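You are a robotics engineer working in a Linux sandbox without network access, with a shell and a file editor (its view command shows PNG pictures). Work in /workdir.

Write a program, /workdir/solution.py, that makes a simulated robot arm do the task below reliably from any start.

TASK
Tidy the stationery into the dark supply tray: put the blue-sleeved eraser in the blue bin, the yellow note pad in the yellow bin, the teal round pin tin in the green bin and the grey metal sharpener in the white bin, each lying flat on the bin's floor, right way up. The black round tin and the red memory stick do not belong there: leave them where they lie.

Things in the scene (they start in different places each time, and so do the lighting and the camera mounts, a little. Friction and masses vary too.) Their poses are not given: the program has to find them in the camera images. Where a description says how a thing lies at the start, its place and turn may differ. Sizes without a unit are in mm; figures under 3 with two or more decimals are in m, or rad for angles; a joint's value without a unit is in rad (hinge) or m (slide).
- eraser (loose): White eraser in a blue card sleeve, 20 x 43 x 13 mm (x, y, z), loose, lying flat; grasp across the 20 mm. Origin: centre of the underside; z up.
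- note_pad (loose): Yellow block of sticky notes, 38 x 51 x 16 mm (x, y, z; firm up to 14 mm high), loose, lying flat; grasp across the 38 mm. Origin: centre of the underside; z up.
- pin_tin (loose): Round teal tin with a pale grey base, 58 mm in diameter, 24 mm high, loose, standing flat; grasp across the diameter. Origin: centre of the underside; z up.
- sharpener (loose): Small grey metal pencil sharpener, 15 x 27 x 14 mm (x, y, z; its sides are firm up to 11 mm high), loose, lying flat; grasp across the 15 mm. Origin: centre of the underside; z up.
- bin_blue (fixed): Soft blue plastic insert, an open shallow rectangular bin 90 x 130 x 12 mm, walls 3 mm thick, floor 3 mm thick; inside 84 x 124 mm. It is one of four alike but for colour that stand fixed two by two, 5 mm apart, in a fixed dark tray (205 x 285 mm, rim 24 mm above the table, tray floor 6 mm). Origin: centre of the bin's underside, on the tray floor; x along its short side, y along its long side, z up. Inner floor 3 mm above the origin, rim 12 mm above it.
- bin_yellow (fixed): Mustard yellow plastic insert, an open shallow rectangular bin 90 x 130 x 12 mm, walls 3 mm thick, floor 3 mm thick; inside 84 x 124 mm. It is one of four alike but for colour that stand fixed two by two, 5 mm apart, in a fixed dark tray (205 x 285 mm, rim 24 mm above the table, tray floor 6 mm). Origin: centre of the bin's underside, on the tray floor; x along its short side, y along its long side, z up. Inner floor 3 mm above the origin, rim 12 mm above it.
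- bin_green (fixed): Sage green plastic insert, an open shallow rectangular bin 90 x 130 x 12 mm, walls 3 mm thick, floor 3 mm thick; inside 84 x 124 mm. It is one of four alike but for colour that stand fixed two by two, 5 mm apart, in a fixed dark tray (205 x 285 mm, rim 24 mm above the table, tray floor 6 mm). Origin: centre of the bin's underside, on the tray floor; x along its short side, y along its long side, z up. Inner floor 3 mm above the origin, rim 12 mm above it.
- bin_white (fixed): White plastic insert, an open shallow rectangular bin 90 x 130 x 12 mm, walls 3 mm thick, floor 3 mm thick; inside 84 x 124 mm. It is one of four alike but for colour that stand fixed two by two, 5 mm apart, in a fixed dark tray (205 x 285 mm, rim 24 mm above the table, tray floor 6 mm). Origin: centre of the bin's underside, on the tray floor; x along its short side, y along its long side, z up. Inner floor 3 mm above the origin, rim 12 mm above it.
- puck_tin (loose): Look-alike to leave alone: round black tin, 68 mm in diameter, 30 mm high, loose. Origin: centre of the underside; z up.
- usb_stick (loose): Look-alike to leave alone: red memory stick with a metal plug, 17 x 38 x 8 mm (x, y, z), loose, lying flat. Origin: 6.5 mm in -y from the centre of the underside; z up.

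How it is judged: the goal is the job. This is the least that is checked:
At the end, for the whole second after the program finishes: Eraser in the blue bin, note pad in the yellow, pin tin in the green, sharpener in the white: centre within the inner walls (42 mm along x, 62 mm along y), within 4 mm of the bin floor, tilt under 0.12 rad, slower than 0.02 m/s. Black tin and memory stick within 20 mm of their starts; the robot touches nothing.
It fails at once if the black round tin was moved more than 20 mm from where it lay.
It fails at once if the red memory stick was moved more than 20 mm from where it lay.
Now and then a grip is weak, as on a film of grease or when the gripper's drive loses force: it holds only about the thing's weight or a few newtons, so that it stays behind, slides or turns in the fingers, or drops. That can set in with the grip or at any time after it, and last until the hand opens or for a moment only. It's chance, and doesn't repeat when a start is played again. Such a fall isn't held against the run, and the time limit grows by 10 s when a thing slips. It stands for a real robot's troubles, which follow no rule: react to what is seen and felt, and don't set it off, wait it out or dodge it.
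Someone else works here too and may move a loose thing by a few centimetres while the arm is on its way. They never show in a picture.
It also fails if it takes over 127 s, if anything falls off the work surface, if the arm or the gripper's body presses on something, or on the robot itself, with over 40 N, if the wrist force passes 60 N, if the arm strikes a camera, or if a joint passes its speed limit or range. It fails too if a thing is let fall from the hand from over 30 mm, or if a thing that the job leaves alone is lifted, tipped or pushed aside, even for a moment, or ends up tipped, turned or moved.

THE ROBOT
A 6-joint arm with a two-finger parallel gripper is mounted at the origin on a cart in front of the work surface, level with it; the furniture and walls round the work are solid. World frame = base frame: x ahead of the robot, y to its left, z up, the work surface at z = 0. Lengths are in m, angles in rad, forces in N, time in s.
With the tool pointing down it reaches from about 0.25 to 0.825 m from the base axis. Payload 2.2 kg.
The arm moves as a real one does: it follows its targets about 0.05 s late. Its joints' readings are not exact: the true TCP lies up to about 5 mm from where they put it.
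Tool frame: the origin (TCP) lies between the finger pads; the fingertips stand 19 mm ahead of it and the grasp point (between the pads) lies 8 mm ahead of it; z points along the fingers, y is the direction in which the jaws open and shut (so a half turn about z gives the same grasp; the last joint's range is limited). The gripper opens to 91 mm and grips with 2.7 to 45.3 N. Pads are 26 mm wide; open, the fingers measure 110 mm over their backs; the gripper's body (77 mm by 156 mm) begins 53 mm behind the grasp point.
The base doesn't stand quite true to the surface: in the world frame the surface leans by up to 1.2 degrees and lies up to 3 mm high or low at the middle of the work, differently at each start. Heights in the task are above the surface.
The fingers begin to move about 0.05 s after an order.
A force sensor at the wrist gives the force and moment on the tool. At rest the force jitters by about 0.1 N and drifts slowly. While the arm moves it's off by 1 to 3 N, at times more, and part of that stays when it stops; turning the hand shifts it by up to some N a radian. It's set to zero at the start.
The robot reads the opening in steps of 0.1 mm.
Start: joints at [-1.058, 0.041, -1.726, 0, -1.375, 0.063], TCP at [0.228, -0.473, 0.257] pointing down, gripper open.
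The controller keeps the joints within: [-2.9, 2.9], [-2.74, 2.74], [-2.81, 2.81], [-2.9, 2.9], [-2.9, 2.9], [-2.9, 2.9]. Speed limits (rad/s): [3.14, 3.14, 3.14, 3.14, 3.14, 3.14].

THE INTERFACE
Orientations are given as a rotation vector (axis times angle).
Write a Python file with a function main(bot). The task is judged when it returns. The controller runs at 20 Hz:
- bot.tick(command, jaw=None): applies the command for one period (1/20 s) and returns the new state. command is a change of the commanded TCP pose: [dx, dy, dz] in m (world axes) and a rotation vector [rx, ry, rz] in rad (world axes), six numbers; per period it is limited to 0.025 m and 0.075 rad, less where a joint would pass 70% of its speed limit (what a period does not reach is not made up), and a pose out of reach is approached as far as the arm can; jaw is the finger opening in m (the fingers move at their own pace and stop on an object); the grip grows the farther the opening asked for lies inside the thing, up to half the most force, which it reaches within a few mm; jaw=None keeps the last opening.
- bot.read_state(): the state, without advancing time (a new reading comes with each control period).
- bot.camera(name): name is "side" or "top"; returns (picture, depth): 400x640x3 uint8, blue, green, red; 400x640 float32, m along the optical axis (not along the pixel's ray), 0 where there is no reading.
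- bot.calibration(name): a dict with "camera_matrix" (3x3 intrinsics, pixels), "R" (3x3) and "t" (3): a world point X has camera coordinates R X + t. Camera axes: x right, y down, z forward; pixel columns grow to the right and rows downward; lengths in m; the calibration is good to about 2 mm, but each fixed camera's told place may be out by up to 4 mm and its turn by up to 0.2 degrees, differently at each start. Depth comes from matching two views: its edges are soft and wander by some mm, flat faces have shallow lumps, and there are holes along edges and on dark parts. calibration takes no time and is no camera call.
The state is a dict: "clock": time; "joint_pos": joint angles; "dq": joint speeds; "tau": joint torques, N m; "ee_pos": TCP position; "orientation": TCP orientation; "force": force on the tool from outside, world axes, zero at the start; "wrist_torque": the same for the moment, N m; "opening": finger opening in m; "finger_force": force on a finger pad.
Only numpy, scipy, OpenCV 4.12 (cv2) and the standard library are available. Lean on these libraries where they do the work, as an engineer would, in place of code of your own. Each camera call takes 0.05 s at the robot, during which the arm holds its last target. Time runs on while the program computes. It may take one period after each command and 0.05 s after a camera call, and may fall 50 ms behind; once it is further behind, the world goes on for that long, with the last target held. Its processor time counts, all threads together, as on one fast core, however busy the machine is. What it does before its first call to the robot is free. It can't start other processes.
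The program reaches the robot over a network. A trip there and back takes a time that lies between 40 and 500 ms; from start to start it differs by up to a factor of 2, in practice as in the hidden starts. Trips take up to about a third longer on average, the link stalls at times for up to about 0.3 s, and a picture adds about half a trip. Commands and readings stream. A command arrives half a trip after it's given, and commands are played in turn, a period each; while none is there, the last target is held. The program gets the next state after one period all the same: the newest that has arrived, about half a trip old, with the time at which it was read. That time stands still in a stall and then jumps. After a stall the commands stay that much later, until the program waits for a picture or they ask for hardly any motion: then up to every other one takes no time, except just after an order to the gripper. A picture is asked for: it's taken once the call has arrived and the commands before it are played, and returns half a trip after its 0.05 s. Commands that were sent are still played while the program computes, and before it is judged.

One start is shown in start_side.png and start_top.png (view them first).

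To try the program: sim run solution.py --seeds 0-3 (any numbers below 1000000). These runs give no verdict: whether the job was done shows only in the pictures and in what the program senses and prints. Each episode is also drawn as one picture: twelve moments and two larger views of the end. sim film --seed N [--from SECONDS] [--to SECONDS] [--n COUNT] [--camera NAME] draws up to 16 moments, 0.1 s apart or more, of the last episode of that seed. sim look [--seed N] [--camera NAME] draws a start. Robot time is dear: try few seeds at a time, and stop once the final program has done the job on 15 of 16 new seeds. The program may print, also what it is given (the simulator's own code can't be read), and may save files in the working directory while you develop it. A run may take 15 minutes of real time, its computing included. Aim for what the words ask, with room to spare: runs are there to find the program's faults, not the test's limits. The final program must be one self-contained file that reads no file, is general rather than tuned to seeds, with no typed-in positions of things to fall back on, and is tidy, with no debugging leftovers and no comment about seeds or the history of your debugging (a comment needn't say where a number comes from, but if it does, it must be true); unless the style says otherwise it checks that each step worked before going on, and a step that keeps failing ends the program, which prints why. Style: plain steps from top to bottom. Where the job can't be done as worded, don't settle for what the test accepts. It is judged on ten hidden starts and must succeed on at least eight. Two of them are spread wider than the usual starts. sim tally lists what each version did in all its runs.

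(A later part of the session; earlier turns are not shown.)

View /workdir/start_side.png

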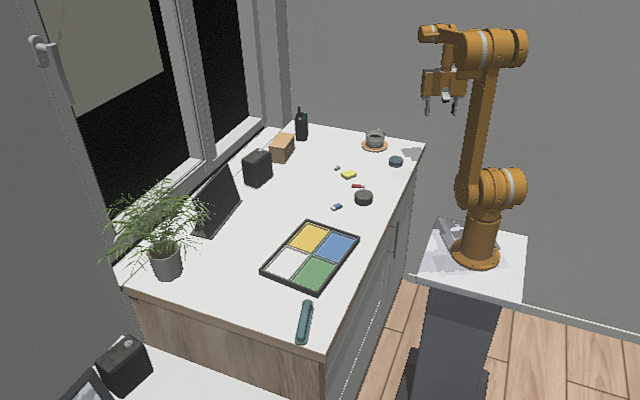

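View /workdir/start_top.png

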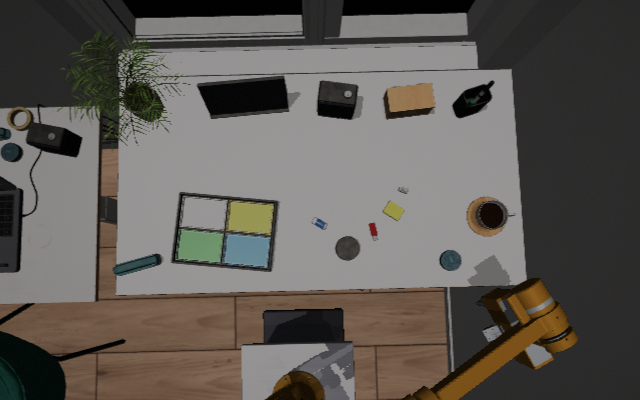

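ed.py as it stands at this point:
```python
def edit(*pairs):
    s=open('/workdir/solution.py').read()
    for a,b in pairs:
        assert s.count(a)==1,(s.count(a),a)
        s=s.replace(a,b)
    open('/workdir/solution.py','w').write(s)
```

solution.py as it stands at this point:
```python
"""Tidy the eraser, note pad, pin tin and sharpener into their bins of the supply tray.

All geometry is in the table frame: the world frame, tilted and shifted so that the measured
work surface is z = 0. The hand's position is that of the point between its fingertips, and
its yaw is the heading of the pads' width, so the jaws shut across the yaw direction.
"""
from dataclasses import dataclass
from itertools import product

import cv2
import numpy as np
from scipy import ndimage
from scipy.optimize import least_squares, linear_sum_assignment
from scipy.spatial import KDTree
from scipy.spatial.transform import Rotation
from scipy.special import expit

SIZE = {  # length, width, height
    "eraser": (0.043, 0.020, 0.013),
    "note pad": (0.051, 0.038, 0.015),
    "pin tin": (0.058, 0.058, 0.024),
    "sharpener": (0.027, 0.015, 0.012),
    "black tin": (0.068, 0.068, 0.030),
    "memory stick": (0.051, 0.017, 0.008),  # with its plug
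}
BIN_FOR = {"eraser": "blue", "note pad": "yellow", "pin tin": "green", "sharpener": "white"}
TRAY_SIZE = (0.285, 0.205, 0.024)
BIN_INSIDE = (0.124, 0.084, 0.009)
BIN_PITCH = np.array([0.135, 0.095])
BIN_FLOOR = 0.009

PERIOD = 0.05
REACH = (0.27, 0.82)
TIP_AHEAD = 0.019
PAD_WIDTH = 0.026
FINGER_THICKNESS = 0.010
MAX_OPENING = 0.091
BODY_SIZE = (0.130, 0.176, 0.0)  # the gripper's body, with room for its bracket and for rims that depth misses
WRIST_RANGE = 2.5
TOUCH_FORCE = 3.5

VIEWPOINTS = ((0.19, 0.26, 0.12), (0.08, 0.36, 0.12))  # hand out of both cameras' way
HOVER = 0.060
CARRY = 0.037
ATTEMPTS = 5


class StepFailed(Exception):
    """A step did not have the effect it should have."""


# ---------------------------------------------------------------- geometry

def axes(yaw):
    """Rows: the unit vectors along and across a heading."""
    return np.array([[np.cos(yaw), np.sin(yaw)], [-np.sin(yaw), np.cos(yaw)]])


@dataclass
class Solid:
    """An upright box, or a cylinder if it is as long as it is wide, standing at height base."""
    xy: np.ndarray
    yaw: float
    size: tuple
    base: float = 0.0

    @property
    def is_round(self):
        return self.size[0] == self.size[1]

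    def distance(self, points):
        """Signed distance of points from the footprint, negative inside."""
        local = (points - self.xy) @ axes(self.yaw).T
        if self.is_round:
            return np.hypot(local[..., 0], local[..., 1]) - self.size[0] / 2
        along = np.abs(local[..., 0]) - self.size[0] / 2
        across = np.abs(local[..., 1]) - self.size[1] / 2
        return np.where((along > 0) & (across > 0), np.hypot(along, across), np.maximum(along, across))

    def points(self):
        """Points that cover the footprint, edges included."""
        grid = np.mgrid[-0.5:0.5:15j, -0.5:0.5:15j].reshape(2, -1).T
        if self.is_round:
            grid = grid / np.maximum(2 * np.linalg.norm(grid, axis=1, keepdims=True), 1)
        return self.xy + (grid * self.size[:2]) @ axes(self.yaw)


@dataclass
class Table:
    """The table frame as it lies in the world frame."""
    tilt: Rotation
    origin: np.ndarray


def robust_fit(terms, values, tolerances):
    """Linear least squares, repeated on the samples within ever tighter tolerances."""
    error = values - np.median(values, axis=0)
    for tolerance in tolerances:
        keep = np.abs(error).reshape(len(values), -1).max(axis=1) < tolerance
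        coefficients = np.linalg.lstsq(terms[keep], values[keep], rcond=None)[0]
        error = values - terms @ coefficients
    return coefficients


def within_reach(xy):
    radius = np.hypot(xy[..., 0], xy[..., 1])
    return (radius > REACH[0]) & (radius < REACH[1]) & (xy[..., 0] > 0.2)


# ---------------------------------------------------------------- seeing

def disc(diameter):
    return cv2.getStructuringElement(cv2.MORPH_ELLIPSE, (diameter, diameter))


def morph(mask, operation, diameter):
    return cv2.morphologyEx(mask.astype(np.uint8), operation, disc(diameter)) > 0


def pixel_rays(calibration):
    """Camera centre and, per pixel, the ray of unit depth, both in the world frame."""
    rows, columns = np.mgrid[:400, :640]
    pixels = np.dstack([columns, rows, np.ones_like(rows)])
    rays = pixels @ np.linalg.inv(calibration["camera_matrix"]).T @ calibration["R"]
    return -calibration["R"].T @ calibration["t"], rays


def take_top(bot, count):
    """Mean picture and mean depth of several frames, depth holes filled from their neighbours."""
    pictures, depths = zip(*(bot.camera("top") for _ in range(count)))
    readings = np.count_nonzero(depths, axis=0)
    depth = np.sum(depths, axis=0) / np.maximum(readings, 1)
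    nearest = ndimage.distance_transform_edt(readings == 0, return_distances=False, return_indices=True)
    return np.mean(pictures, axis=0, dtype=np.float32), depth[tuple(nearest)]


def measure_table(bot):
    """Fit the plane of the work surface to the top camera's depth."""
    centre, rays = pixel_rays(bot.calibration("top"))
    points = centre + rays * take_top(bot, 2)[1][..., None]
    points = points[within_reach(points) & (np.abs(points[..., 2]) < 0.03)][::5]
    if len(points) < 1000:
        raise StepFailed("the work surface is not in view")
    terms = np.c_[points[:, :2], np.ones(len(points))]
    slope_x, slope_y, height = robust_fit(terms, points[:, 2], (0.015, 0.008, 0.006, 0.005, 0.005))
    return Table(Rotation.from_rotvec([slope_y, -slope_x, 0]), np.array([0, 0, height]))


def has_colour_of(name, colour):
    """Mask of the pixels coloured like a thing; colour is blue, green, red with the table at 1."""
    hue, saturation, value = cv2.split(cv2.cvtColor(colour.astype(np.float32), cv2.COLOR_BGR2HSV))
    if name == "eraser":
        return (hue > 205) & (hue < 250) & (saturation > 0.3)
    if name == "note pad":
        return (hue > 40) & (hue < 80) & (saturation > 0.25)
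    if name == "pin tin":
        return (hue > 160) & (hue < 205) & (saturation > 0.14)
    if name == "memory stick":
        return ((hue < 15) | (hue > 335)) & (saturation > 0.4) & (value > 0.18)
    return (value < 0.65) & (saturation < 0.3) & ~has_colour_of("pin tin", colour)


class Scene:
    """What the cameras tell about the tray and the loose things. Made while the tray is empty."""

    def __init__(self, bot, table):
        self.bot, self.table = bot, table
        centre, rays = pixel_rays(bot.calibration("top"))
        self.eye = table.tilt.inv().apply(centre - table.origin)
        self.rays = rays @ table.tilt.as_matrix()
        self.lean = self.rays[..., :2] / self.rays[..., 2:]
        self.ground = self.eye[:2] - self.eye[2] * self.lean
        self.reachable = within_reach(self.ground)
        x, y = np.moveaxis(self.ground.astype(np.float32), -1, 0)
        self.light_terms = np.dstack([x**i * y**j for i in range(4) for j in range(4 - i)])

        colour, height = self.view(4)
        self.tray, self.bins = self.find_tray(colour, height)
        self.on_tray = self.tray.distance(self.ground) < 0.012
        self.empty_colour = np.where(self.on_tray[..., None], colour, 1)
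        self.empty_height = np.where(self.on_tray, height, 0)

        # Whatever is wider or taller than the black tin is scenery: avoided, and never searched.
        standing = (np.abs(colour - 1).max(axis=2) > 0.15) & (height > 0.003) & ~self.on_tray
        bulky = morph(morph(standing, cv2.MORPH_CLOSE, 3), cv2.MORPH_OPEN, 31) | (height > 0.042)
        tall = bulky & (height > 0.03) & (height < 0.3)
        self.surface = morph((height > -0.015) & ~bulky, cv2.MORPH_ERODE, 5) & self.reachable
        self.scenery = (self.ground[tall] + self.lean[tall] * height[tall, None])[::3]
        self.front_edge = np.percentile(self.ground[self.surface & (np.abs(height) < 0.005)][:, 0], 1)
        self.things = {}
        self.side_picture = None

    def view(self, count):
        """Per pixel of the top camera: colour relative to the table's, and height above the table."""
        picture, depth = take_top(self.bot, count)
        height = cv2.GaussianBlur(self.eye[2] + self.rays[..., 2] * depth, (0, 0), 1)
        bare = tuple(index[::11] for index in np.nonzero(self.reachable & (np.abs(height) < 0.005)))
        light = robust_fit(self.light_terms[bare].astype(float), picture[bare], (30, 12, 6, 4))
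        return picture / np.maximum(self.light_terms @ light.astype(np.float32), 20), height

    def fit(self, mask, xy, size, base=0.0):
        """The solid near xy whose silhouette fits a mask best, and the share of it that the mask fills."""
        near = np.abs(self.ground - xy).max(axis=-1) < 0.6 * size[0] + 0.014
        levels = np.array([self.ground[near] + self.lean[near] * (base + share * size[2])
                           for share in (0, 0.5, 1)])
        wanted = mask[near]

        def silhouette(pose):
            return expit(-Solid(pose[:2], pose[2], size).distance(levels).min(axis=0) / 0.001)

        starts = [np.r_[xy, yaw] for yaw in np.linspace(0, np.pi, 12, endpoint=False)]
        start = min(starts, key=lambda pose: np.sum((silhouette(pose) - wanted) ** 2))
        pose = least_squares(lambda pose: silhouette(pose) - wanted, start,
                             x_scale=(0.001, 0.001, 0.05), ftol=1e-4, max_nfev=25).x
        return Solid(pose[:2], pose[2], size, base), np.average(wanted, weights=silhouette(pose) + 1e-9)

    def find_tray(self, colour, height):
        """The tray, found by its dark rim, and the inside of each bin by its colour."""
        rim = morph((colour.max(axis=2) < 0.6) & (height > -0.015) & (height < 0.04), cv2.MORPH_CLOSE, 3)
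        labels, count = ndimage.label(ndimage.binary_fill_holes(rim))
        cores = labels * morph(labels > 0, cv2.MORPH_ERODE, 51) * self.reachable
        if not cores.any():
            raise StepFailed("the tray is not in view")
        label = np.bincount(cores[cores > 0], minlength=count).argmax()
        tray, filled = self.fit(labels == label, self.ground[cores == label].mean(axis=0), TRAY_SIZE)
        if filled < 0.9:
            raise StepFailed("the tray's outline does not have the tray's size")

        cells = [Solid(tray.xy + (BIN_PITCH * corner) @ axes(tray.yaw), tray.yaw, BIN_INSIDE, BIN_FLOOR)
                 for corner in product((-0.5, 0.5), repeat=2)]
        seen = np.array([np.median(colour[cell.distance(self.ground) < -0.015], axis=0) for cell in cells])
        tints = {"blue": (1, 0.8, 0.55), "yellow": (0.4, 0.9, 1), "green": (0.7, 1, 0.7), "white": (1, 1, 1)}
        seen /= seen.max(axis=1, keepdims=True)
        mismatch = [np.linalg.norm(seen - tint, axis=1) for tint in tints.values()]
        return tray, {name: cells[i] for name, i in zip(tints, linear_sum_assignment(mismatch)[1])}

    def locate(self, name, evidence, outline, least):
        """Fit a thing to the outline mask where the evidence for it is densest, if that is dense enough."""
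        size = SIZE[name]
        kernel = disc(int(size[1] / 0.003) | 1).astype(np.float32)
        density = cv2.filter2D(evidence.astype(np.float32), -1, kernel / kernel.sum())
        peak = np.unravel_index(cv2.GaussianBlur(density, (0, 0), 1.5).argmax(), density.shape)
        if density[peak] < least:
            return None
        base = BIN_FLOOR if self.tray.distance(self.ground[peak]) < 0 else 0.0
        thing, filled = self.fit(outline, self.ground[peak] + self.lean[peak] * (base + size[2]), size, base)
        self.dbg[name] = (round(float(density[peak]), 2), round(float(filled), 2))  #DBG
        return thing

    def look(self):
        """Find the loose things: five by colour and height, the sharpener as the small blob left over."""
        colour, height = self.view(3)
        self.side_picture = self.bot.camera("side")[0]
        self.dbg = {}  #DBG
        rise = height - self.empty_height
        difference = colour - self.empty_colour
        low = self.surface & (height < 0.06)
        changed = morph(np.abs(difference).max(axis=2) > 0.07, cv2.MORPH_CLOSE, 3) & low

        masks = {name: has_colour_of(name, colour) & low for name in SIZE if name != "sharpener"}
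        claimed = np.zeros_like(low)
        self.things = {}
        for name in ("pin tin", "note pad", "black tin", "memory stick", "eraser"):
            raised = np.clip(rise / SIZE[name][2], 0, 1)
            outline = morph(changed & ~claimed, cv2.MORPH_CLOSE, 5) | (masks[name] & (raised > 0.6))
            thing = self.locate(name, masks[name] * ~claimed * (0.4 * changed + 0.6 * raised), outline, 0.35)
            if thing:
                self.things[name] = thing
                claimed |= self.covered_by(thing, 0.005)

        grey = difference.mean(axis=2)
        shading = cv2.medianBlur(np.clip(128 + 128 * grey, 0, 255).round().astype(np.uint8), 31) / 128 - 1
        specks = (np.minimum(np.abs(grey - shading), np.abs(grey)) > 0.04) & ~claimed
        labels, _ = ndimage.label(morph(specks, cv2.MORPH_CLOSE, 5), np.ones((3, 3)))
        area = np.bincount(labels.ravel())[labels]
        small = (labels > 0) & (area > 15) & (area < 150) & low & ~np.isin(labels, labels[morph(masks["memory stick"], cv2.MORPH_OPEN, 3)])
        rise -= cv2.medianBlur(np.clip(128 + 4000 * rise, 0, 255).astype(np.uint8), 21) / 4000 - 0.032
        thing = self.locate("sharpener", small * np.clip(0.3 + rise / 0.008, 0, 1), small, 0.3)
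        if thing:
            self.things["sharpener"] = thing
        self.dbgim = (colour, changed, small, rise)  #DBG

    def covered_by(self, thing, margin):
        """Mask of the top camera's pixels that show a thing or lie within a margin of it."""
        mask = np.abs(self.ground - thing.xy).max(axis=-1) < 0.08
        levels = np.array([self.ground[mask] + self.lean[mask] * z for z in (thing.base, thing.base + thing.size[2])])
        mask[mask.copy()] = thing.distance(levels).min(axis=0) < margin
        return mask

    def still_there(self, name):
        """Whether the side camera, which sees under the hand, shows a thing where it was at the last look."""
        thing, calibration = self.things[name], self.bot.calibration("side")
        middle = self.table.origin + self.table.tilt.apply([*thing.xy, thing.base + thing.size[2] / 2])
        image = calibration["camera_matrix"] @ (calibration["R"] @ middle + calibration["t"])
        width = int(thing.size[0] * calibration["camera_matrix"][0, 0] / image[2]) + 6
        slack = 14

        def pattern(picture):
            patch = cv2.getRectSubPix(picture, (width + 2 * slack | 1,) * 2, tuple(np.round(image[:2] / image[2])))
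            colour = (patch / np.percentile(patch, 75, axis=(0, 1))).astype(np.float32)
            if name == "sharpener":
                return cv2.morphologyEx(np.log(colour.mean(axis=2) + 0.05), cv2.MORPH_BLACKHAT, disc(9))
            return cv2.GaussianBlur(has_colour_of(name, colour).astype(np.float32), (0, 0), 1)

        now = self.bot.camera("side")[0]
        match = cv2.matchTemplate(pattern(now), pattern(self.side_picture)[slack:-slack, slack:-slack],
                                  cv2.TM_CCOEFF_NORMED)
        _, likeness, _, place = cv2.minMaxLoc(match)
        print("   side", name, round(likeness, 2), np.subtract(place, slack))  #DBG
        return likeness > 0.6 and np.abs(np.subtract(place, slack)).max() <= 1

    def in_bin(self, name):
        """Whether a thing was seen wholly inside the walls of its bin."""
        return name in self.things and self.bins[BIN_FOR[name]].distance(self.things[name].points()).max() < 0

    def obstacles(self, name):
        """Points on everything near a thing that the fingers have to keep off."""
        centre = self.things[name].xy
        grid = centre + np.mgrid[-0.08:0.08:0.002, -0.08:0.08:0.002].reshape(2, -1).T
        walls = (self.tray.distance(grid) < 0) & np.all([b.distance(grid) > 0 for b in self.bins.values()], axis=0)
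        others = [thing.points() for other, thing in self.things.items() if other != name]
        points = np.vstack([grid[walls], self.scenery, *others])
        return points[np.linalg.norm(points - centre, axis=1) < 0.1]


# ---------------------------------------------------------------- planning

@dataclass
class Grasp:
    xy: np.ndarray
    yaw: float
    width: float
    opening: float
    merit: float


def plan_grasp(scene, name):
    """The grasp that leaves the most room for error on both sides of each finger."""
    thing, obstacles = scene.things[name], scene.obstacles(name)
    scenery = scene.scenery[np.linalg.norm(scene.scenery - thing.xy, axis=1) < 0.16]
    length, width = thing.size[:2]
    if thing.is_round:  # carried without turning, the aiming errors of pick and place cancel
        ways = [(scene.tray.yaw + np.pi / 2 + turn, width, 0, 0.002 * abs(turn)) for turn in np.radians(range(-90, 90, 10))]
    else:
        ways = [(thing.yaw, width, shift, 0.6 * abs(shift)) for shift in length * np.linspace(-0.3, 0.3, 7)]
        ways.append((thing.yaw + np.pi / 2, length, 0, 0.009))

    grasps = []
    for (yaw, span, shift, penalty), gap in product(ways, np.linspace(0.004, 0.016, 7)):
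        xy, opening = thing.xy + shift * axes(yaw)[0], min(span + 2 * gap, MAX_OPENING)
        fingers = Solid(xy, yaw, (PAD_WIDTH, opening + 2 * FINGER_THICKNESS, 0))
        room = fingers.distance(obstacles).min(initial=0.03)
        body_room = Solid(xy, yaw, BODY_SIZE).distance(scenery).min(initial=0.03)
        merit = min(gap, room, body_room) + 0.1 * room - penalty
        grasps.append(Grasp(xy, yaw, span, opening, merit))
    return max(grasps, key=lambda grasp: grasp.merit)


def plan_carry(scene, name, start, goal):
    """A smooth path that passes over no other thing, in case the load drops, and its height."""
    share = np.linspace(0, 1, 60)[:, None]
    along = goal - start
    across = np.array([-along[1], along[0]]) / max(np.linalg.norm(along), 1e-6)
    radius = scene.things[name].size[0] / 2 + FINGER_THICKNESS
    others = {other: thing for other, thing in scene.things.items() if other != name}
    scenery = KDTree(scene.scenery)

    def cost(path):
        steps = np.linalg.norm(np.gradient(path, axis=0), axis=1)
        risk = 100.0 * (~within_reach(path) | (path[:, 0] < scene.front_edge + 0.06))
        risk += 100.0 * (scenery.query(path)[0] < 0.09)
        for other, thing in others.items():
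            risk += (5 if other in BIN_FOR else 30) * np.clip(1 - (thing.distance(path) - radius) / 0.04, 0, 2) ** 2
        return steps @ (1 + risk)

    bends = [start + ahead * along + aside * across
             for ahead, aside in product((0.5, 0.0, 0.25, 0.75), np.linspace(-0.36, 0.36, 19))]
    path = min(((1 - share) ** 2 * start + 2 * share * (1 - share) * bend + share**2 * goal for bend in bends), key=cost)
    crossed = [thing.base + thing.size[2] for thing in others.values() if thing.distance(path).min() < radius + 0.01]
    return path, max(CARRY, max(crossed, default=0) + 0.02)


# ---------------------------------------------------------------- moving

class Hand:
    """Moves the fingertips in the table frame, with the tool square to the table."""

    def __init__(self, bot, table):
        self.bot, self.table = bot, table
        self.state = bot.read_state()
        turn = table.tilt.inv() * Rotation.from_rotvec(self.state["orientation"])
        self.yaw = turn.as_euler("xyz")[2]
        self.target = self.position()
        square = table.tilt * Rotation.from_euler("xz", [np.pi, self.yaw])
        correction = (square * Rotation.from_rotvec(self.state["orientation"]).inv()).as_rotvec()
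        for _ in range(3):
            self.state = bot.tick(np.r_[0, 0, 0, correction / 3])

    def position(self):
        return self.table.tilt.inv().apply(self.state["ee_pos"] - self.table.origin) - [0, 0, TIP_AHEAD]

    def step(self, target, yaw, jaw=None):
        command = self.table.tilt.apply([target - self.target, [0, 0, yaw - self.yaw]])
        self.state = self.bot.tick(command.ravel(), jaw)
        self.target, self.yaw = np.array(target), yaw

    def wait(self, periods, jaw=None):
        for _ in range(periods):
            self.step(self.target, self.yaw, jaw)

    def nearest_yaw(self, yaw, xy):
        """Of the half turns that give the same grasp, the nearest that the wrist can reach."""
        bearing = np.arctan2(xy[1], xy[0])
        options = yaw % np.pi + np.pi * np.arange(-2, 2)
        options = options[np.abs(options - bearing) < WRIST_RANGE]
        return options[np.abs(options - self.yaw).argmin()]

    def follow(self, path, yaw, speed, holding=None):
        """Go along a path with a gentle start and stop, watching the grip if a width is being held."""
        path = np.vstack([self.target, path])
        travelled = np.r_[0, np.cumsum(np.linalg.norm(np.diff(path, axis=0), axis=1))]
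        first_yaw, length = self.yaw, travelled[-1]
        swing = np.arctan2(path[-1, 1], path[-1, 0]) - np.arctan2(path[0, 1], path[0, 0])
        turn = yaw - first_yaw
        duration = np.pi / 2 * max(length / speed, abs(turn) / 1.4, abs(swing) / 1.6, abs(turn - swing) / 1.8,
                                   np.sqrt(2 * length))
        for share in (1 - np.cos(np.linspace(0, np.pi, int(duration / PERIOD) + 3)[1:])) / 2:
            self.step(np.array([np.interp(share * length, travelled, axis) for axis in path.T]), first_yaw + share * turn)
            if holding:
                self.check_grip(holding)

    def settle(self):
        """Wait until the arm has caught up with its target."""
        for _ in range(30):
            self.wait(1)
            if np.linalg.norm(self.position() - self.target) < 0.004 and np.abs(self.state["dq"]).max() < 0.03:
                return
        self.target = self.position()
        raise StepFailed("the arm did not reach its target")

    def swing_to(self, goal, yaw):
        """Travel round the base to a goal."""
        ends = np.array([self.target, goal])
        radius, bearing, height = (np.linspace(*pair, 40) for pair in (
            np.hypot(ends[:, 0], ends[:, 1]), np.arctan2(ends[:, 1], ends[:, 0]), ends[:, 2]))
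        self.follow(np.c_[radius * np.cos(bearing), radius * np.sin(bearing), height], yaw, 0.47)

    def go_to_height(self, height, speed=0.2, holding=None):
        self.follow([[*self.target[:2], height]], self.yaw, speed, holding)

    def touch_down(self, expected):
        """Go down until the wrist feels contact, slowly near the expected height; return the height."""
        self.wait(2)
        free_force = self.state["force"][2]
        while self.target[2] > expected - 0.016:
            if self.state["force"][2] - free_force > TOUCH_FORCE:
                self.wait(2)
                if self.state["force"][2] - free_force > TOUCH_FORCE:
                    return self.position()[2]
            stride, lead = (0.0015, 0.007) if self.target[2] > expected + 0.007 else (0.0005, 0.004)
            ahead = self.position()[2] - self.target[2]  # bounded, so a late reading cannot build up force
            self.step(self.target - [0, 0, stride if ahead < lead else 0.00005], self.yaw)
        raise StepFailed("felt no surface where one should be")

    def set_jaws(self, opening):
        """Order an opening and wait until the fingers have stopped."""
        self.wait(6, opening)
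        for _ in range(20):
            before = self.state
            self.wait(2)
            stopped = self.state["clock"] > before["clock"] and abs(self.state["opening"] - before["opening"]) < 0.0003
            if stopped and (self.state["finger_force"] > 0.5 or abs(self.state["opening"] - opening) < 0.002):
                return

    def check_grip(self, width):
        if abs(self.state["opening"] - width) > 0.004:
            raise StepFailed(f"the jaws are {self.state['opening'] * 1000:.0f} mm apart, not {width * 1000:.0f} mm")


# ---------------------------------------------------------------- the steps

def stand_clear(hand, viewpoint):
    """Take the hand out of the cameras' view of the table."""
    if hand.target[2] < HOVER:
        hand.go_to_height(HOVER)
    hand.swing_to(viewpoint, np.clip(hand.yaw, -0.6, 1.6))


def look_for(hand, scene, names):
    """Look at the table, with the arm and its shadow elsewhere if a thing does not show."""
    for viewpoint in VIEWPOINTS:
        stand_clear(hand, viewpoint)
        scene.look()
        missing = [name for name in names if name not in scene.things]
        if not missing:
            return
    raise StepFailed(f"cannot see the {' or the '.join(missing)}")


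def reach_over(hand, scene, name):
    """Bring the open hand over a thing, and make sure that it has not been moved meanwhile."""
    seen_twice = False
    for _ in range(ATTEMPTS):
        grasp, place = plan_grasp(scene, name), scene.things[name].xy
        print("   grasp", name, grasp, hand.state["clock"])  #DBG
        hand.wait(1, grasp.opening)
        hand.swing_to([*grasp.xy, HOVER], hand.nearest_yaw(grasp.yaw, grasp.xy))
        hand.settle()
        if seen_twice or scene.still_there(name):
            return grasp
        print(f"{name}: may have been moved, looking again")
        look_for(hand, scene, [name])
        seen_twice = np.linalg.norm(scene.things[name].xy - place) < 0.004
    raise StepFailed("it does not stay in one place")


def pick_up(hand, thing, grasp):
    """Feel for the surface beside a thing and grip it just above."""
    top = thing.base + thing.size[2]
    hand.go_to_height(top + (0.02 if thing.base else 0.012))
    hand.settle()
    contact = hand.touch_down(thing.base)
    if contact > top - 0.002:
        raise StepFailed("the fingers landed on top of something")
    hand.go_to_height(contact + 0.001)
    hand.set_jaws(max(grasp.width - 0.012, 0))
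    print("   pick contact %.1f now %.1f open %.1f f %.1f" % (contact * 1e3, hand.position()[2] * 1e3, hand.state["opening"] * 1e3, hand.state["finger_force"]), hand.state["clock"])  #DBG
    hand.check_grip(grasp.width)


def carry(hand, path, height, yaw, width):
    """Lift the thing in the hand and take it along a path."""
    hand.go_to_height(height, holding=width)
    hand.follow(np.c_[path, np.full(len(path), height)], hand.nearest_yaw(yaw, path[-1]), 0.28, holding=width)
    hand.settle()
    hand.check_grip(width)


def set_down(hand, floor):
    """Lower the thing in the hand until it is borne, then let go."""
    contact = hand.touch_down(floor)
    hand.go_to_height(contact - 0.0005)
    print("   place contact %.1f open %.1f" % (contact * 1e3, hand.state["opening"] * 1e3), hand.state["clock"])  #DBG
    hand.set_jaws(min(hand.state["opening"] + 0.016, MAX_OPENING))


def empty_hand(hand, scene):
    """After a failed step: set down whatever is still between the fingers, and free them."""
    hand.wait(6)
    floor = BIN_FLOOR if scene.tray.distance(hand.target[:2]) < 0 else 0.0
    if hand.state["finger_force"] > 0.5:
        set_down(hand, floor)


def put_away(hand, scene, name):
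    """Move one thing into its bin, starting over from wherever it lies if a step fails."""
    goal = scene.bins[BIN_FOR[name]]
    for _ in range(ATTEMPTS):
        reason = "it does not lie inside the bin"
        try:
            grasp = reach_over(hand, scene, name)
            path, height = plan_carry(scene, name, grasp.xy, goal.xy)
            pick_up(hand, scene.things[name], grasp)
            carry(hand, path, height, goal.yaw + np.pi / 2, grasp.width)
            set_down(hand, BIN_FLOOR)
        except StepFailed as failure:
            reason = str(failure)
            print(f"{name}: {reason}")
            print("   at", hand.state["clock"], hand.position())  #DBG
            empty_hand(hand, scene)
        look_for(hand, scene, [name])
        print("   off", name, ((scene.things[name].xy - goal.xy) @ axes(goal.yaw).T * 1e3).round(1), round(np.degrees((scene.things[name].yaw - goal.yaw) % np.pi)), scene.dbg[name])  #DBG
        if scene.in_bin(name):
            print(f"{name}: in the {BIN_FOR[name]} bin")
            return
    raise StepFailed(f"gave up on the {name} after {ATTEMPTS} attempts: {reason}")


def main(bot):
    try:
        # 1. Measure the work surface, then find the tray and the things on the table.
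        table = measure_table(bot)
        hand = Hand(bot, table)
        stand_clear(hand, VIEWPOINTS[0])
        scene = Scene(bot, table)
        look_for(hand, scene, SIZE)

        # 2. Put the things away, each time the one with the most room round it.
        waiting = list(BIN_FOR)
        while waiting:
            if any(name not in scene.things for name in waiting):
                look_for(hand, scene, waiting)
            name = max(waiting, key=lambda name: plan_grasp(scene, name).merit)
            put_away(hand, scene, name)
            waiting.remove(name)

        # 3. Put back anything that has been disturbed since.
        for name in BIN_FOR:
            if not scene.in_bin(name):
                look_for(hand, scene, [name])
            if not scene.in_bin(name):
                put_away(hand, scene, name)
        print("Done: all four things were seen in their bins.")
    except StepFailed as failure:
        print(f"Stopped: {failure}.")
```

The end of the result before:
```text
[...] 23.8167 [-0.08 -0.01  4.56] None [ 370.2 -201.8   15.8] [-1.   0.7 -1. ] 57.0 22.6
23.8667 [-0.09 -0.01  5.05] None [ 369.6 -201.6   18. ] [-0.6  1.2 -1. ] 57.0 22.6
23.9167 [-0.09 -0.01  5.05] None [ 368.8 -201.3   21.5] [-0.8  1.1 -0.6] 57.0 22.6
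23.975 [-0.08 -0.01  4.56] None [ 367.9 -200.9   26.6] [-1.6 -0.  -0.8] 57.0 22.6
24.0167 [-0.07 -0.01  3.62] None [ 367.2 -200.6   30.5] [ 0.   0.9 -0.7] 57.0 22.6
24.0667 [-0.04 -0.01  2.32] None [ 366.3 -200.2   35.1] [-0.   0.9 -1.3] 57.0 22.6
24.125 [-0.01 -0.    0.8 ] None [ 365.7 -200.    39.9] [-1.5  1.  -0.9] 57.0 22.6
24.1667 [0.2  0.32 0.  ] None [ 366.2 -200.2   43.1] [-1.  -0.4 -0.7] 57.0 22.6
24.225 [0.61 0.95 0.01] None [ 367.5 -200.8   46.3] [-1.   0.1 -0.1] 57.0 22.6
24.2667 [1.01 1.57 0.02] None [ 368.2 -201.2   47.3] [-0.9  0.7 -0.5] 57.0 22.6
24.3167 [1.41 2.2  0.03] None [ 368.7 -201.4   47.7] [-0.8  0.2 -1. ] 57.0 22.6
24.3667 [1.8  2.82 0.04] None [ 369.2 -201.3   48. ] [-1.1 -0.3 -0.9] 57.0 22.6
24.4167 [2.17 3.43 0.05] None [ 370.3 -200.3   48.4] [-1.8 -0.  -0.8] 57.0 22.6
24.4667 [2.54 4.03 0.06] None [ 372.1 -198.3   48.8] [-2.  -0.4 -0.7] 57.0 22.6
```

```bash
cd /workdir; rm data/r0.02095.pkl data/r0.03371.pkl; python3 - <<'E'
from ed import edit
s=open('solution.py').read()
def between(a,b): 
    i=s.index(a);return s[i:s.index(b,i)]
edit(
('''BIN_FOR = {"eraser": "blue", "note pad": "yellow",''','''BIN_FOR = {"note pad": "yellow", "eraser": "blue",'''),
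("BIN_FLOOR = 0.009\n","BIN_FLOOR = 0.009\nBIN_RIM = 0.018\nTRAY_RIM_WIDTH = 0.010\n"),
(between("BODY_SIZE =","WRIST_RANGE"),"BODY_PARTS = ((0.077, 0.156, 0), (0.125, 0.045, 0))  # housing, and the bracket on either side of it\n"),
("CARRY = 0.037","CARRY = 0.040"),
("slack = 14","slack = 5"),
(between("    def obstacles(","\n\n# ------"),'''    def ground_level(self, points):
        """Height of the table or of the empty tray at the given points."""
        in_tray = -self.tray.distance(points)
        in_a_bin = np.any([inside.distance(points) < 0 for inside in self.bins.values()], axis=0)
        return np.select([in_a_bin, in_tray > TRAY_RIM_WIDTH, in_tray > 0], [BIN_FLOOR, BIN_RIM, TRAY_SIZE[2]], 0.0)

    def obstacles(self, name, level):
        """Points near a thing that fingertips at the given height have to keep off."""
        centre = self.things[name].xy
        grid = centre + np.mgrid[-0.07:0.07:0.002, -0.07:0.07:0.002].reshape(2, -1).T
        others = [thing.points() for other, thing in self.things.items() if other != name]
        points = np.vstack([grid[self.ground_level(grid) > level], self.scenery, *others])
        return points[np.linalg.norm(points - centre, axis=1) < 0.1]
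'''),
("        base = BIN_FLOOR if self.tray.distance(self.ground[peak]) < 0 else 0.0\n","        base = BIN_FLOOR if self.tray.distance(self.ground[peak]) < -TRAY_RIM_WIDTH / 2 else 0.0\n"),
(between("@dataclass\nclass Grasp","def plan_carry"),'''@dataclass
class Grasp:
    xy: np.ndarray
    yaw: float
    level: float  # height of the fingertips: the thing's base, or just over a wall beside it
    width: float
    opening: float
    merit: float


def plan_grasp(scene, name):
    """The grasp that leaves the most room for error on both sides of each finger."""
    thing = scene.things[name]
    length, width, height = thing.size
    scenery = scene.scenery[np.linalg.norm(scene.scenery - thing.xy, axis=1) < 0.14]

    # Each way to hold it: yaw, width held, shift along the pads, penalty.
    if thing.is_round:  # carried without turning, the aiming errors of pick and place cancel
        ways = [(scene.tray.yaw + np.pi / 2 + turn, width, 0, 0.002 * abs(turn))
                for turn in np.radians(range(-90, 90, 10))]
    else:
        ways = [(thing.yaw + turn, span, shift, penalty + 0.5 * abs(shift))
                for turn, span, penalty in ((0, width, 0), (np.pi / 2, length, 0.007))
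                for shift in np.linspace(-0.012, 0.012, 7)]

    # Each height to hold it at, with its penalty. A thing that leans on a wall stands higher.
    top = height + (thing.base + np.percentile(scene.ground_level(thing.points()), 93)) / 2
    levels = [(thing.base, 0)] + [(level, 0.018 * max(1 - (top - level) / height, 0.3))
                                  for level in (BIN_RIM + 0.001, TRAY_SIZE[2] + 0.001)
                                  if top - level > 0.0025 and scene.tray.distance(thing.xy) < length / 2]

    grasps = []
    for level, shallowness in levels:
        obstacles = scene.obstacles(name, level)
        for (yaw, span, shift, penalty), gap in product(ways, np.linspace(0.004, 0.016, 7)):
            xy, opening = thing.xy + shift * axes(yaw)[0], span + 2 * gap
            room = Solid(xy, yaw, (PAD_WIDTH, opening + 2 * FINGER_THICKNESS, 0)).distance(obstacles).min(initial=0.03)
            body_room = min(Solid(xy, yaw, part).distance(scenery).min(initial=0.02) for part in BODY_PARTS)
            merit = min(gap, room) + 0.1 * room + min(room, 0) + 0.45 * body_room - penalty - shallowness
            grasps.append(Grasp(xy, yaw, level, span, opening, round(merit, 4)))
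    return max(grasps, key=lambda grasp: grasp.merit)


'''),
("        self.state = bot.read_state()\n","""        self.state = bot.read_state()
        self.bias = np.zeros(3)  # where the cameras place the fingertips, less where the joints do
        self.height_doubt = 0.008
        self.jaw = MAX_OPENING
"""),
(between("    def position(self)","    def nearest_yaw"),'''    def position(self):
        tcp = self.table.tilt.inv().apply(self.state["ee_pos"] - self.table.origin)
        return tcp - [0, 0, TIP_AHEAD] + self.bias

    def correct(self, error):
        """Take note that the fingertips are really this far from where they were thought to be."""
        self.bias = self.bias + error
        self.target = self.target + error

    def step(self, target, yaw):
        command = self.table.tilt.apply([target - self.target, [0, 0, yaw - self.yaw]])
        self.state = self.bot.tick(command.ravel())
        self.target, self.yaw = np.array(target), yaw

    def wait(self, periods):
        for _ in range(periods):
            self.step(self.target, self.yaw)

'''),
(between("    def touch_down","        for _ in range(20):"),'''    def feel_down(self, expected, lowest):
        """Go down until the wrist feels contact and ease off; return that height, or None if there is none."""
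        self.wait(2)
        free_force = self.state["force"][2]
        sag = max(self.position()[2] - self.target[2], 0)
        stride = 0.003 * self.target[:2] @ self.target[:2]  # the arm is stiffer near its base
        while self.target[2] > lowest:
            height = self.position()[2]
            if self.state["force"][2] - free_force > TOUCH_FORCE:
                self.step(np.r_[self.target[:2], height], self.yaw)
                return height
            if height - self.target[2] > sag + 6 * stride:  # the readings are late
                pace = 0.05
            else:
                pace = 1 if self.target[2] > expected + self.height_doubt else 0.45
            self.step(self.target - [0, 0, pace * stride], self.yaw)
        return None

    def touch_down(self, expected):
        """Find by touch a surface that has to be there; return its height."""
        contact = self.feel_down(expected, expected - self.height_doubt - 0.008)
        if contact is None:
            raise StepFailed("felt no surface where one should be")
        return contact

    def order_jaws(self, opening):
        self.jaw = float(np.clip(opening, 0, MAX_OPENING))
        self.state = self.bot.tick(np.zeros(6), self.jaw)

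    def set_jaws(self, opening):
        """Order an opening and wait until the fingers have stopped."""
        self.order_jaws(opening)
        self.wait(5)
'''),
(between("            if stopped and","    def check_grip"),'''            short = self.state["opening"] - self.jaw
            if stopped and (abs(short) < 0.002 or (short > 0 and self.state["finger_force"] > 0)):
                return

'''),
("        hand.wait(1, grasp.opening)\n","        hand.order_jaws(grasp.opening)\n"),
('''print("   grasp", name, grasp, hand.state["clock"])''','''print("   grasp", name, np.round([*grasp.xy, *(grasp.xy - place), grasp.yaw, grasp.level, grasp.width, grasp.opening, grasp.merit], 3).tolist(), hand.state["clock"])'''),
(between("def pick_up","def main"),'''def pick_up(hand, scene, name, grasp):
    """Feel the way down beside a thing and grip it just above what it stands on."""
    thing = scene.things[name]
    tops = [other.base + other.size[2] for other in [scene.tray, *scene.things.values()]
            if other.distance(grasp.xy) < 0.07]
    hand.go_to_height(max(tops) + hand.height_doubt + 0.003 + (thing.size[2] / 2 if thing.base else 0))
    hand.settle()
    if grasp.level > thing.base:
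        contact = hand.feel_down(grasp.level, grasp.level)
    else:
        contact = hand.touch_down(thing.base)
    if contact is not None:
        hand.go_to_height(contact + 0.0017)
        if contact > max(thing.base + thing.size[2] - 0.003, grasp.level + 0.003):
            raise StepFailed("the fingers landed on top of something")
        if abs(contact - thing.base) < hand.height_doubt:
            hand.correct([0, 0, thing.base - contact])
            hand.height_doubt = 0.003
    hand.set_jaws(grasp.width - 0.012)
    print("   pick contact %.1f now %.1f open %.1f f %.1f" % ((contact or np.nan) * 1e3, hand.position()[2] * 1e3, hand.state["opening"] * 1e3, hand.state["finger_force"]), hand.state["clock"])  #DBG
    hand.check_grip(grasp.width)


def carry_to_bin(hand, scene, name, grasp):
    """Lift the thing in the hand and bring it over the middle of its bin, square to the walls."""
    goal = scene.bins[BIN_FOR[name]]
    yaw = hand.nearest_yaw(goal.yaw + (np.pi / 2 if grasp.width > 0.025 else 0), goal.xy)
    off_centre = axes(hand.yaw) @ (grasp.xy - scene.things[name].xy)
    path, height = plan_carry(scene, name, grasp.xy, goal.xy + off_centre @ axes(yaw))
    hand.go_to_height(height + grasp.level - scene.things[name].base, 0.08, grasp.width)
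    hand.follow(np.c_[path, np.full(len(path), hand.target[2])], yaw, 0.28, grasp.width)
    hand.settle()
    hand.check_grip(grasp.width)


def set_down(hand, scene):
    """Lower the thing in the hand until it is borne, then let go."""
    contact = hand.touch_down(scene.ground_level(hand.target[:2]) + 0.001)
    print("   place contact %.1f open %.1f" % (contact * 1e3, hand.state["opening"] * 1e3), hand.state["clock"])  #DBG
    hand.set_jaws(hand.state["opening"] + 0.014)
    if hand.state["opening"] < hand.jaw - 0.004:
        raise StepFailed("the jaws did not open")


def put_away(hand, scene, name):
    """Move one thing into its bin, starting over from wherever it lies if a step fails."""
    for _ in range(ATTEMPTS):
        try:
            grasp = reach_over(hand, scene, name)
            pick_up(hand, scene, name, grasp)
            carry_to_bin(hand, scene, name, grasp)
            set_down(hand, scene)
            released, jaw_axis = hand.position()[:2], axes(hand.yaw)[1]
            look_for(hand, scene, [name])
            miss = (scene.things[name].xy - released) @ jaw_axis
            if abs(miss) < 0.015:  # the jaws had centred it, so the miss is the hand's own
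                hand.correct([*(0.8 * miss * jaw_axis), 0])
            reason = "it does not lie inside the bin"
        except StepFailed as failure:
            reason = str(failure)
            print(f"{name}: {reason}")
            print("   at", hand.state["clock"], hand.position())  #DBG
            hand.wait(8)
            if hand.state["opening"] > hand.jaw + 0.003:
                set_down(hand, scene)
            look_for(hand, scene, [name])
        goal = scene.bins[BIN_FOR[name]]  #DBG
        print("   off", name, ((scene.things[name].xy - goal.xy) @ axes(goal.yaw).T * 1e3).round(1), round(np.degrees((scene.things[name].yaw - goal.yaw) % np.pi)), scene.dbg[name], (hand.bias * 1e3).round(1))  #DBG
        if scene.in_bin(name):
            print(f"{name}: in the {BIN_FOR[name]} bin")
            return
    raise StepFailed(f"gave up on the {name} after {ATTEMPTS} attempts: {reason}")


'''),
("        hand.go_to_height(HOVER)\n","        hand.go_to_height(HOVER, 0.12)\n"),
)
E
cat > mk.sh <<'E'
cat solution.py - > dev.py <<'X'

_main=main
def main(bot):
    import pickle
    rec={'cal':{n:bot.calibration(n) for n in('top','side')},'log':[]};pics=[]
    class W:
        calibration=staticmethod(bot.calibration);read_state=staticmethod(bot.read_state)
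        def tick(s,c,jaw=None):
            r=bot.tick(c,jaw);rec['log'].append((c,jaw,r));return r
        def camera(s,n):
            r=bot.camera(n);pics.append((n,bot.read_state()['clock'],r));return r
    f='/workdir/data/r%.5f'%abs(rec['cal']['top']['t'][0]);print(f)
    try:_main(W())
    finally:
        pickle.dump(rec,open(f+'.pkl','wb'))
        for i in range(0,len(pics),25):pickle.dump(pics[i:i+25],open(f+'.p%d'%(i//25),'wb'))
X
E
sh mk.sh; df -h . | tail -1; sim run dev.py --seeds 1; sim run dev.py --seeds 4-8
```

```text
/dev/vda        252G  2.2G   80G   3% /
seed 1: ran (80.85 s, 1.66 s of it while the program computed)
  peaks (forces smoothed over 0.04 s; joint_speed as a share of its limit): {'wrist_N': 53.88, 'joint_speed': 0.46}
  printed:
    /workdir/data/r0.03371
       grasp pin tin [0.642, -0.028, 0.0, 0.0, 3.366, 0.0, 0.058, 0.09, 0.028] 4.5417
       side pin tin 0.81 [0 1]
       pick contact 1.5 now -0.1 open 57.1 f 23.1 11.35
    pin tin: the jaws are 51 mm apart, not 58 mm
       at 12.0 [ 0.63943818 -0.02861272  0.02463436]
       off pin tin [-331.   -89.1] 28 (0.93, 0.99) [ 0.   0.  -1.5]
       grasp pin tin [0.639, -0.018, 0.0, 0.0, 3.366, 0.0, 0.058, 0.09, 0.028] 14.85
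       side pin tin 0.83 [1 1]
       pick contact -0.0 now -0.1 open 56.9 f 23.0 21.2417
       place contact 8.1 open 57.0 26.6417
       off pin tin [8.2 1.3] 171 (0.96, 0.99) [-1.4  5.9 -1.4]
    pin tin: in the green bin
       grasp note pad [0.471, -0.213, 0.0, 0.0, 2.181, 0.0, 0.038, 0.07, 0.028] 29.1917
       side note pad 1.0 [0 0]
       pick contact 0.5 now -0.0 open 38.0 f 23.2 35.9583
       place contact 8.3 open 37.9 42.9083
       off note pad [0.3 0.3] 92 (0.94, 0.98) [-1.3  5.9 -1.9]
    note pad: in the yellow bin
       grasp eraser [0.535, -0.159, 0.0, 0.0, 2.135, 0.0, 0.02, 0.052, 0.028] 45.5083
       side eraser 1.0 [0 0]
       pick contact -0.2 now -0.0 open 18.8 f 23.0 51.9833
       place contact 8.2 open 18.7 57.4833
       off eraser [-2.2  4.2] 0 (0.84, 0.96) [ 0.1  6.2 -1.7]
    eraser: in the blue bin
       grasp sharpener [0.493, -0.455, 0.0, 0.0, 1.002, 0.0, 0.015, 0.047, 0.021] 60.1333
       side sharpener 0.72 [0 0]
       pick contact 0.6 now -0.0 open 14.7 f 22.8 67.025
       place contact 7.2 open 14.7 76.075
       off sharpener [-1.6  6.1] 6 (0.98, 0.89) [-3.8  5.3 -2.4]
    sharpener: in the white bin
    Done: all four things were seen in their bins.
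seed 1 drawn, picture: /workdir/pics/film_14_1.png
1 run
seed 4: ran (78.21 s, 1.93 s of it while the program computed)
  peaks (forces smoothed over 0.04 s; joint_speed as a share of its limit): {'wrist_N': 47.0, 'joint_speed': 0.5}
  printed:
    /workdir/data/r0.02922
       grasp sharpener [0.553, -0.025, 0.0, 0.0, 1.567, 0.0, 0.015, 0.047, 0.028] 4.6833
       side sharpener 0.73 [0 0]
       pick contact 5.9 now -0.0 open 14.7 f 23.0 11.1417
       place contact 8.8 open 14.8 16.1917
       off sharpener [-1.3  5.7] 3 (1.0, 0.89) [-5.7  1.2 -5.9]
    sharpener: in the white bin
       grasp note pad [0.477, -0.355, 0.0, 0.0, 1.686, 0.0, 0.038, 0.07, 0.028] 18.9417
       side note pad 1.0 [0 0]
       pick contact -0.0 now -0.0 open 37.9 f 26.1 25.9333
       place contact 9.0 open 37.9 31.9333
       off note pad [-1.2  0.5] 91 (0.59, 0.89) [-5.2  3.5 -5.8]
    note pad: in the yellow bin
       grasp pin tin [0.399, -0.164, 0.0, 0.0, 3.103, 0.0, 0.058, 0.09, 0.027] 34.6833
       side pin tin 0.68 [4 5]
    pin tin: may have been moved, looking again
       grasp pin tin [0.399, -0.164, 0.0, 0.0, 3.103, 0.0, 0.058, 0.09, 0.027] 39.85
       pick contact 0.2 now -0.0 open 57.0 f 22.5 47.575
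       place contact 15.2 open 56.8 52.625
       off pin tin [-1.6  0.5] 168 (0.93, 0.99) [-5.4  2.4 -6. ]
    pin tin: in the green bin
       grasp eraser [0.694, -0.159, 0.0, 0.0, 1.079, 0.0, 0.02, 0.052, 0.026] 55.075
       side eraser 0.85 [3 2]
    eraser: may have been moved, looking again
       grasp eraser [0.694, -0.159, 0.0, 0.0, 1.079, 0.0, 0.02, 0.052, 0.026] 61.425
       pick contact -0.3 now -0.0 open 18.8 f 22.2 67.6
       place contact 8.9 open 18.7 73.0
       off eraser [-1.5  0.9] 0 (0.77, 0.95) [-1.2  1.5 -5.8]
    eraser: in the blue bin
    Done: all four things were seen in their bins.
seed 5: ran (63.21 s, 1.95 s of it while the program computed)
  peaks (forces smoothed over 0.04 s; joint_speed as a share of its limit): {'wrist_N': 19.9, 'joint_speed': 0.55}
  printed:
    /workdir/data/r0.02939
       grasp note pad [0.488, -0.416, 0.0, 0.0, 2.345, 0.0, 0.038, 0.07, 0.028] 4.3333
       side note pad 1.0 [0 0]
       pick contact 10.4 now 10.4 open 38.3 f 23.2 10.625
       place contact 19.1 open 38.2 16.725
       off note pad [0.7 3.4] 86 (0.61, 0.84) [-0.2 -1.4  0. ]
    note pad: in the yellow bin
       grasp eraser [0.379, -0.182, 0.0, 0.0, 0.48, 0.0, 0.02, 0.052, 0.028] 19.625
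       side eraser 0.99 [0 0]
    eraser: the fingers landed on top of something
       at 25.025 [ 0.3787419  -0.18315807  0.01082859]
       off eraser [-410.5  161. ] 122 (0.85, 0.97) [-0.2 -1.4  0. ]
       grasp eraser [0.379, -0.182, 0.0, 0.0, 0.45, 0.0, 0.02, 0.052, 0.028] 27.975
       side eraser 0.99 [0 0]
    eraser: the fingers landed on top of something
       at 33.2417 [ 0.37873532 -0.18264185  0.01082955]
       off eraser [-410.5  161. ] 122 (0.86, 0.97) [-0.2 -1.4  0. ]
       grasp eraser [0.379, -0.182, 0.0, 0.0, 0.45, 0.0, 0.02, 0.052, 0.028] 36.1917
       side eraser 1.0 [0 0]
    eraser: the fingers landed on top of something
       at 41.4667 [ 0.37873336 -0.18264238  0.0108283 ]
       off eraser [-410.5  161. ] 122 (0.86, 0.97) [-0.2 -1.4  0. ]
       grasp eraser [0.379, -0.182, 0.0, 0.0, 0.45, 0.0, 0.02, 0.052, 0.028] 44.4167
       side eraser 0.99 [0 0]
    eraser: the fingers landed on top of something
       at 49.7417 [ 0.37873489 -0.18263607  0.0108285 ]
       off eraser [-410.6  160.7] 124 (0.85, 0.97) [-0.2 -1.4  0. ]
       grasp eraser [0.379, -0.182, 0.0, 0.0, 0.48, 0.0, 0.02, 0.052, 0.028] 52.6917
       side eraser 0.99 [0 0]
    eraser: the fingers landed on top of something
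       at 58.0917 [ 0.37877319 -0.18309933  0.0108286 ]
       off eraser [-410.5  161. ] 122 (0.86, 0.97) [-0.2 -1.4  0. ]
    Stopped: gave up on the eraser after 5 attempts: the fingers landed on top of something.
seed 6: ran (80.28 s, 1.77 s of it while the program computed)
  peaks (forces smoothed over 0.04 s; joint_speed as a share of its limit): {'wrist_N': 23.52, 'joint_speed': 0.53}
  printed:
    /workdir/data/r0.05744
       grasp note pad [0.653, -0.117, 0.0, 0.0, 0.63, 0.0, 0.038, 0.07, 0.028] 4.4333
       side note pad 1.0 [0 0]
       pick contact -1.9 now -0.1 open 37.9 f 22.6 11.1
       place contact 9.7 open 37.9 16.7
       off note pad [-3.9  5.4] 92 (0.59, 0.92) [-0.1 -1.6  1.9]
    note pad: in the yellow bin
       grasp pin tin [0.614, -0.345, 0.0, 0.0, 2.733, 0.0, 0.058, 0.09, 0.027] 19.5
       side pin tin 1.0 [0 0]
       pick contact -0.3 now -0.1 open 56.7 f 23.3 26.6083
       place contact 10.0 open 56.6 33.5083
       off pin tin [0.7 2.5] 51 (0.93, 0.99) [-0.  -0.   2.2]
    pin tin: in the green bin
       grasp sharpener [0.441, -0.264, 0.0, 0.0, 0.66, 0.0, 0.015, 0.039, 0.022] 36.1083
       side sharpener 0.88 [0 0]
       pick contact 0.5 now -0.1 open 14.8 f 22.1 42.6667
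       place contact 13.2 open 14.7 48.2667
       off sharpener [-1.3  2.3] 1 (0.99, 0.92) [-2.   0.1  1.7]
    sharpener: in the white bin
       grasp eraser [0.385, -0.254, 0.0, 0.0, 1.091, 0.0, 0.02, 0.052, 0.028] 50.9667
       side eraser 0.99 [0 0]
       pick contact 0.1 now -0.0 open 18.8 f 22.1 57.9083
    eraser: the jaws are 11 mm apart, not 20 mm
       at 58.4083 [ 0.3818215  -0.25243275  0.0144787 ]
       off eraser [-582.7  177.2] 158 (0.86, 0.97) [-2.   0.1  1.5]
       grasp eraser [0.382, -0.252, 0.0, 0.0, 1.125, 0.0, 0.02, 0.052, 0.028] 61.4583
       side eraser 1.0 [0 0]
       pick contact 0.0 now -0.0 open 18.8 f 22.0 68.35
       place contact 9.1 open 18.7 75.2
       off eraser [-2.3  1.4] 3 (0.75, 0.96) [-4.2  0.2  1.5]
    eraser: in the blue bin
    Done: all four things were seen in their bins.
seed 7: ran (72.48 s, 1.68 s of it while the program computed)
  peaks (forces smoothed over 0.04 s; joint_speed as a share of its limit): {'wrist_N': 15.11, 'joint_speed': 0.36}
  printed:
    /workdir/data/r0.05088
       grasp note pad [0.539, -0.28, 0.0, 0.0, 2.146, 0.0, 0.038, 0.07, 0.028] 4.3333
       side note pad 0.91 [0 0]
       pick contact -2.4 now -0.1 open 37.9 f 24.2 11.75
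       place contact 8.9 open 37.9 18.3
       off note pad [-0.9 -0.8] 91 (0.64, 0.94) [-0.1 -0.9  2.4]
    note pad: in the yellow bin
       grasp pin tin [0.477, -0.11, 0.0, 0.0, 3.005, 0.0, 0.058, 0.09, 0.028] 21.05
       side pin tin 0.44 [5 0]
    pin tin: may have been moved, looking again
       grasp pin tin [0.477, -0.11, 0.0, 0.0, 3.005, 0.0, 0.058, 0.09, 0.028] 25.8417
       pick contact 0.3 now -0.0 open 56.8 f 23.5 32.6833
       place contact 8.3 open 56.7 38.6333
       off pin tin [1.  2.4] 47 (0.95, 0.99) [0.  0.1 2.1]
    pin tin: in the green bin
       grasp sharpener [0.549, -0.041, 0.0, 0.0, 1.494, 0.0, 0.015, 0.047, 0.028] 41.2333
       side sharpener 0.69 [0 0]
       pick contact -0.4 now -0.1 open 14.7 f 23.5 47.3667
       place contact 8.2 open 14.7 51.8667
       off sharpener [-1.8  2.2] 2 (0.99, 0.84) [-2.7  0.5  2.5]
    sharpener: in the white bin
       grasp eraser [0.527, -0.407, 0.0, 0.0, 1.522, 0.0, 0.02, 0.052, 0.028] 54.6667
       side eraser 0.93 [ 1 -1]
       pick contact 0.2 now -0.1 open 18.8 f 23.3 61.3083
       place contact 8.3 open 18.7 67.4583
       off eraser [-4.8 -0.6] 1 (0.78, 0.94) [-3.3  0.6  2.3]
    eraser: in the blue bin
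    Done: all four things were seen in their bins.
seed 8: ran (92.5 s, 2.17 s of it while the program computed)
  peaks (forces smoothed over 0.04 s; joint_speed as a share of its limit): {'wrist_N': 59.49, 'joint_speed': 0.49}; upsets: ['eraser was moved 16 mm at 7.7 s']
  printed:
    /workdir/data/r0.03081
       grasp note pad [0.56, -0.438, 0.0, 0.0, 0.693, 0.0, 0.038, 0.07, 0.028] 4.7917
       side note pad 0.99 [0 0]
       pick contact 3.5 now -0.0 open 38.0 f 22.7 12.1667
       place contact 9.0 open 37.9 19.5167
       off note pad [-1.3  4.6] 89 (0.56, 0.91) [ 0.9 -6.1 -3.5]
    note pad: in the yellow bin
       grasp eraser [0.576, -0.203, 0.0, 0.0, 2.239, 0.0, 0.02, 0.052, 0.028] 22.3667
       side eraser 0.0 [-5 -5]
    eraser: may have been moved, looking again
       grasp eraser [0.576, -0.204, 0.0, 0.0, 2.249, 0.0, 0.02, 0.052, 0.028] 28.4083
       pick contact 0.1 now -0.0 open 18.7 f 24.3 35.3667
       place contact 9.0 open 18.7 41.8167
       off eraser [-0.9  2.9] 1 (0.7, 0.96) [ 3.4 -5.8 -3.6]
    eraser: in the blue bin
       grasp pin tin [0.377, -0.338, 0.0, 0.0, 3.286, 0.0, 0.058, 0.09, 0.028] 44.5167
       side pin tin 0.57 [4 2]
    pin tin: may have been moved, looking again
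       grasp pin tin [0.377, -0.338, 0.0, 0.0, 3.286, 0.0, 0.058, 0.09, 0.028] 50.9917
       pick contact -0.2 now 0.0 open 56.7 f 23.1 58.6333
       place contact 8.9 open 56.6 65.9833
       off pin tin [7.2 1.8] 67 (0.9, 0.99) [ 2.7 -1.  -3.5]
    pin tin: in the green bin
       grasp sharpener [0.442, -0.234, 0.0, 0.0, 0.033, 0.0, 0.015, 0.047, 0.028] 68.5333
       side sharpener 0.45 [-3 -1]
    sharpener: may have been moved, looking again
       grasp sharpener [0.442, -0.234, 0.0, 0.0, 0.033, 0.0, 0.015, 0.047, 0.028] 74.1667
       pick contact 0.1 now -0.0 open 14.7 f 22.6 80.7167
       place contact 8.8 open 14.7 87.3667
       off sharpener [-1.7  5.8] 2 (1.0, 0.86) [ 2.9 -1.  -3.6]
    sharpener: in the white bin
    Done: all four things were seen in their bins.
seed 4 drawn, picture: /workdir/pics/film_19_4.png
seed 5 drawn, picture: /workdir/pics/film_19_5.png
seed 6 drawn, picture: /workdir/pics/film_19_6.png
seed 7 drawn, picture: /workdir/pics/film_19_7.png
seed 8 drawn, picture: /workdir/pics/film_19_8.png
5 run
```

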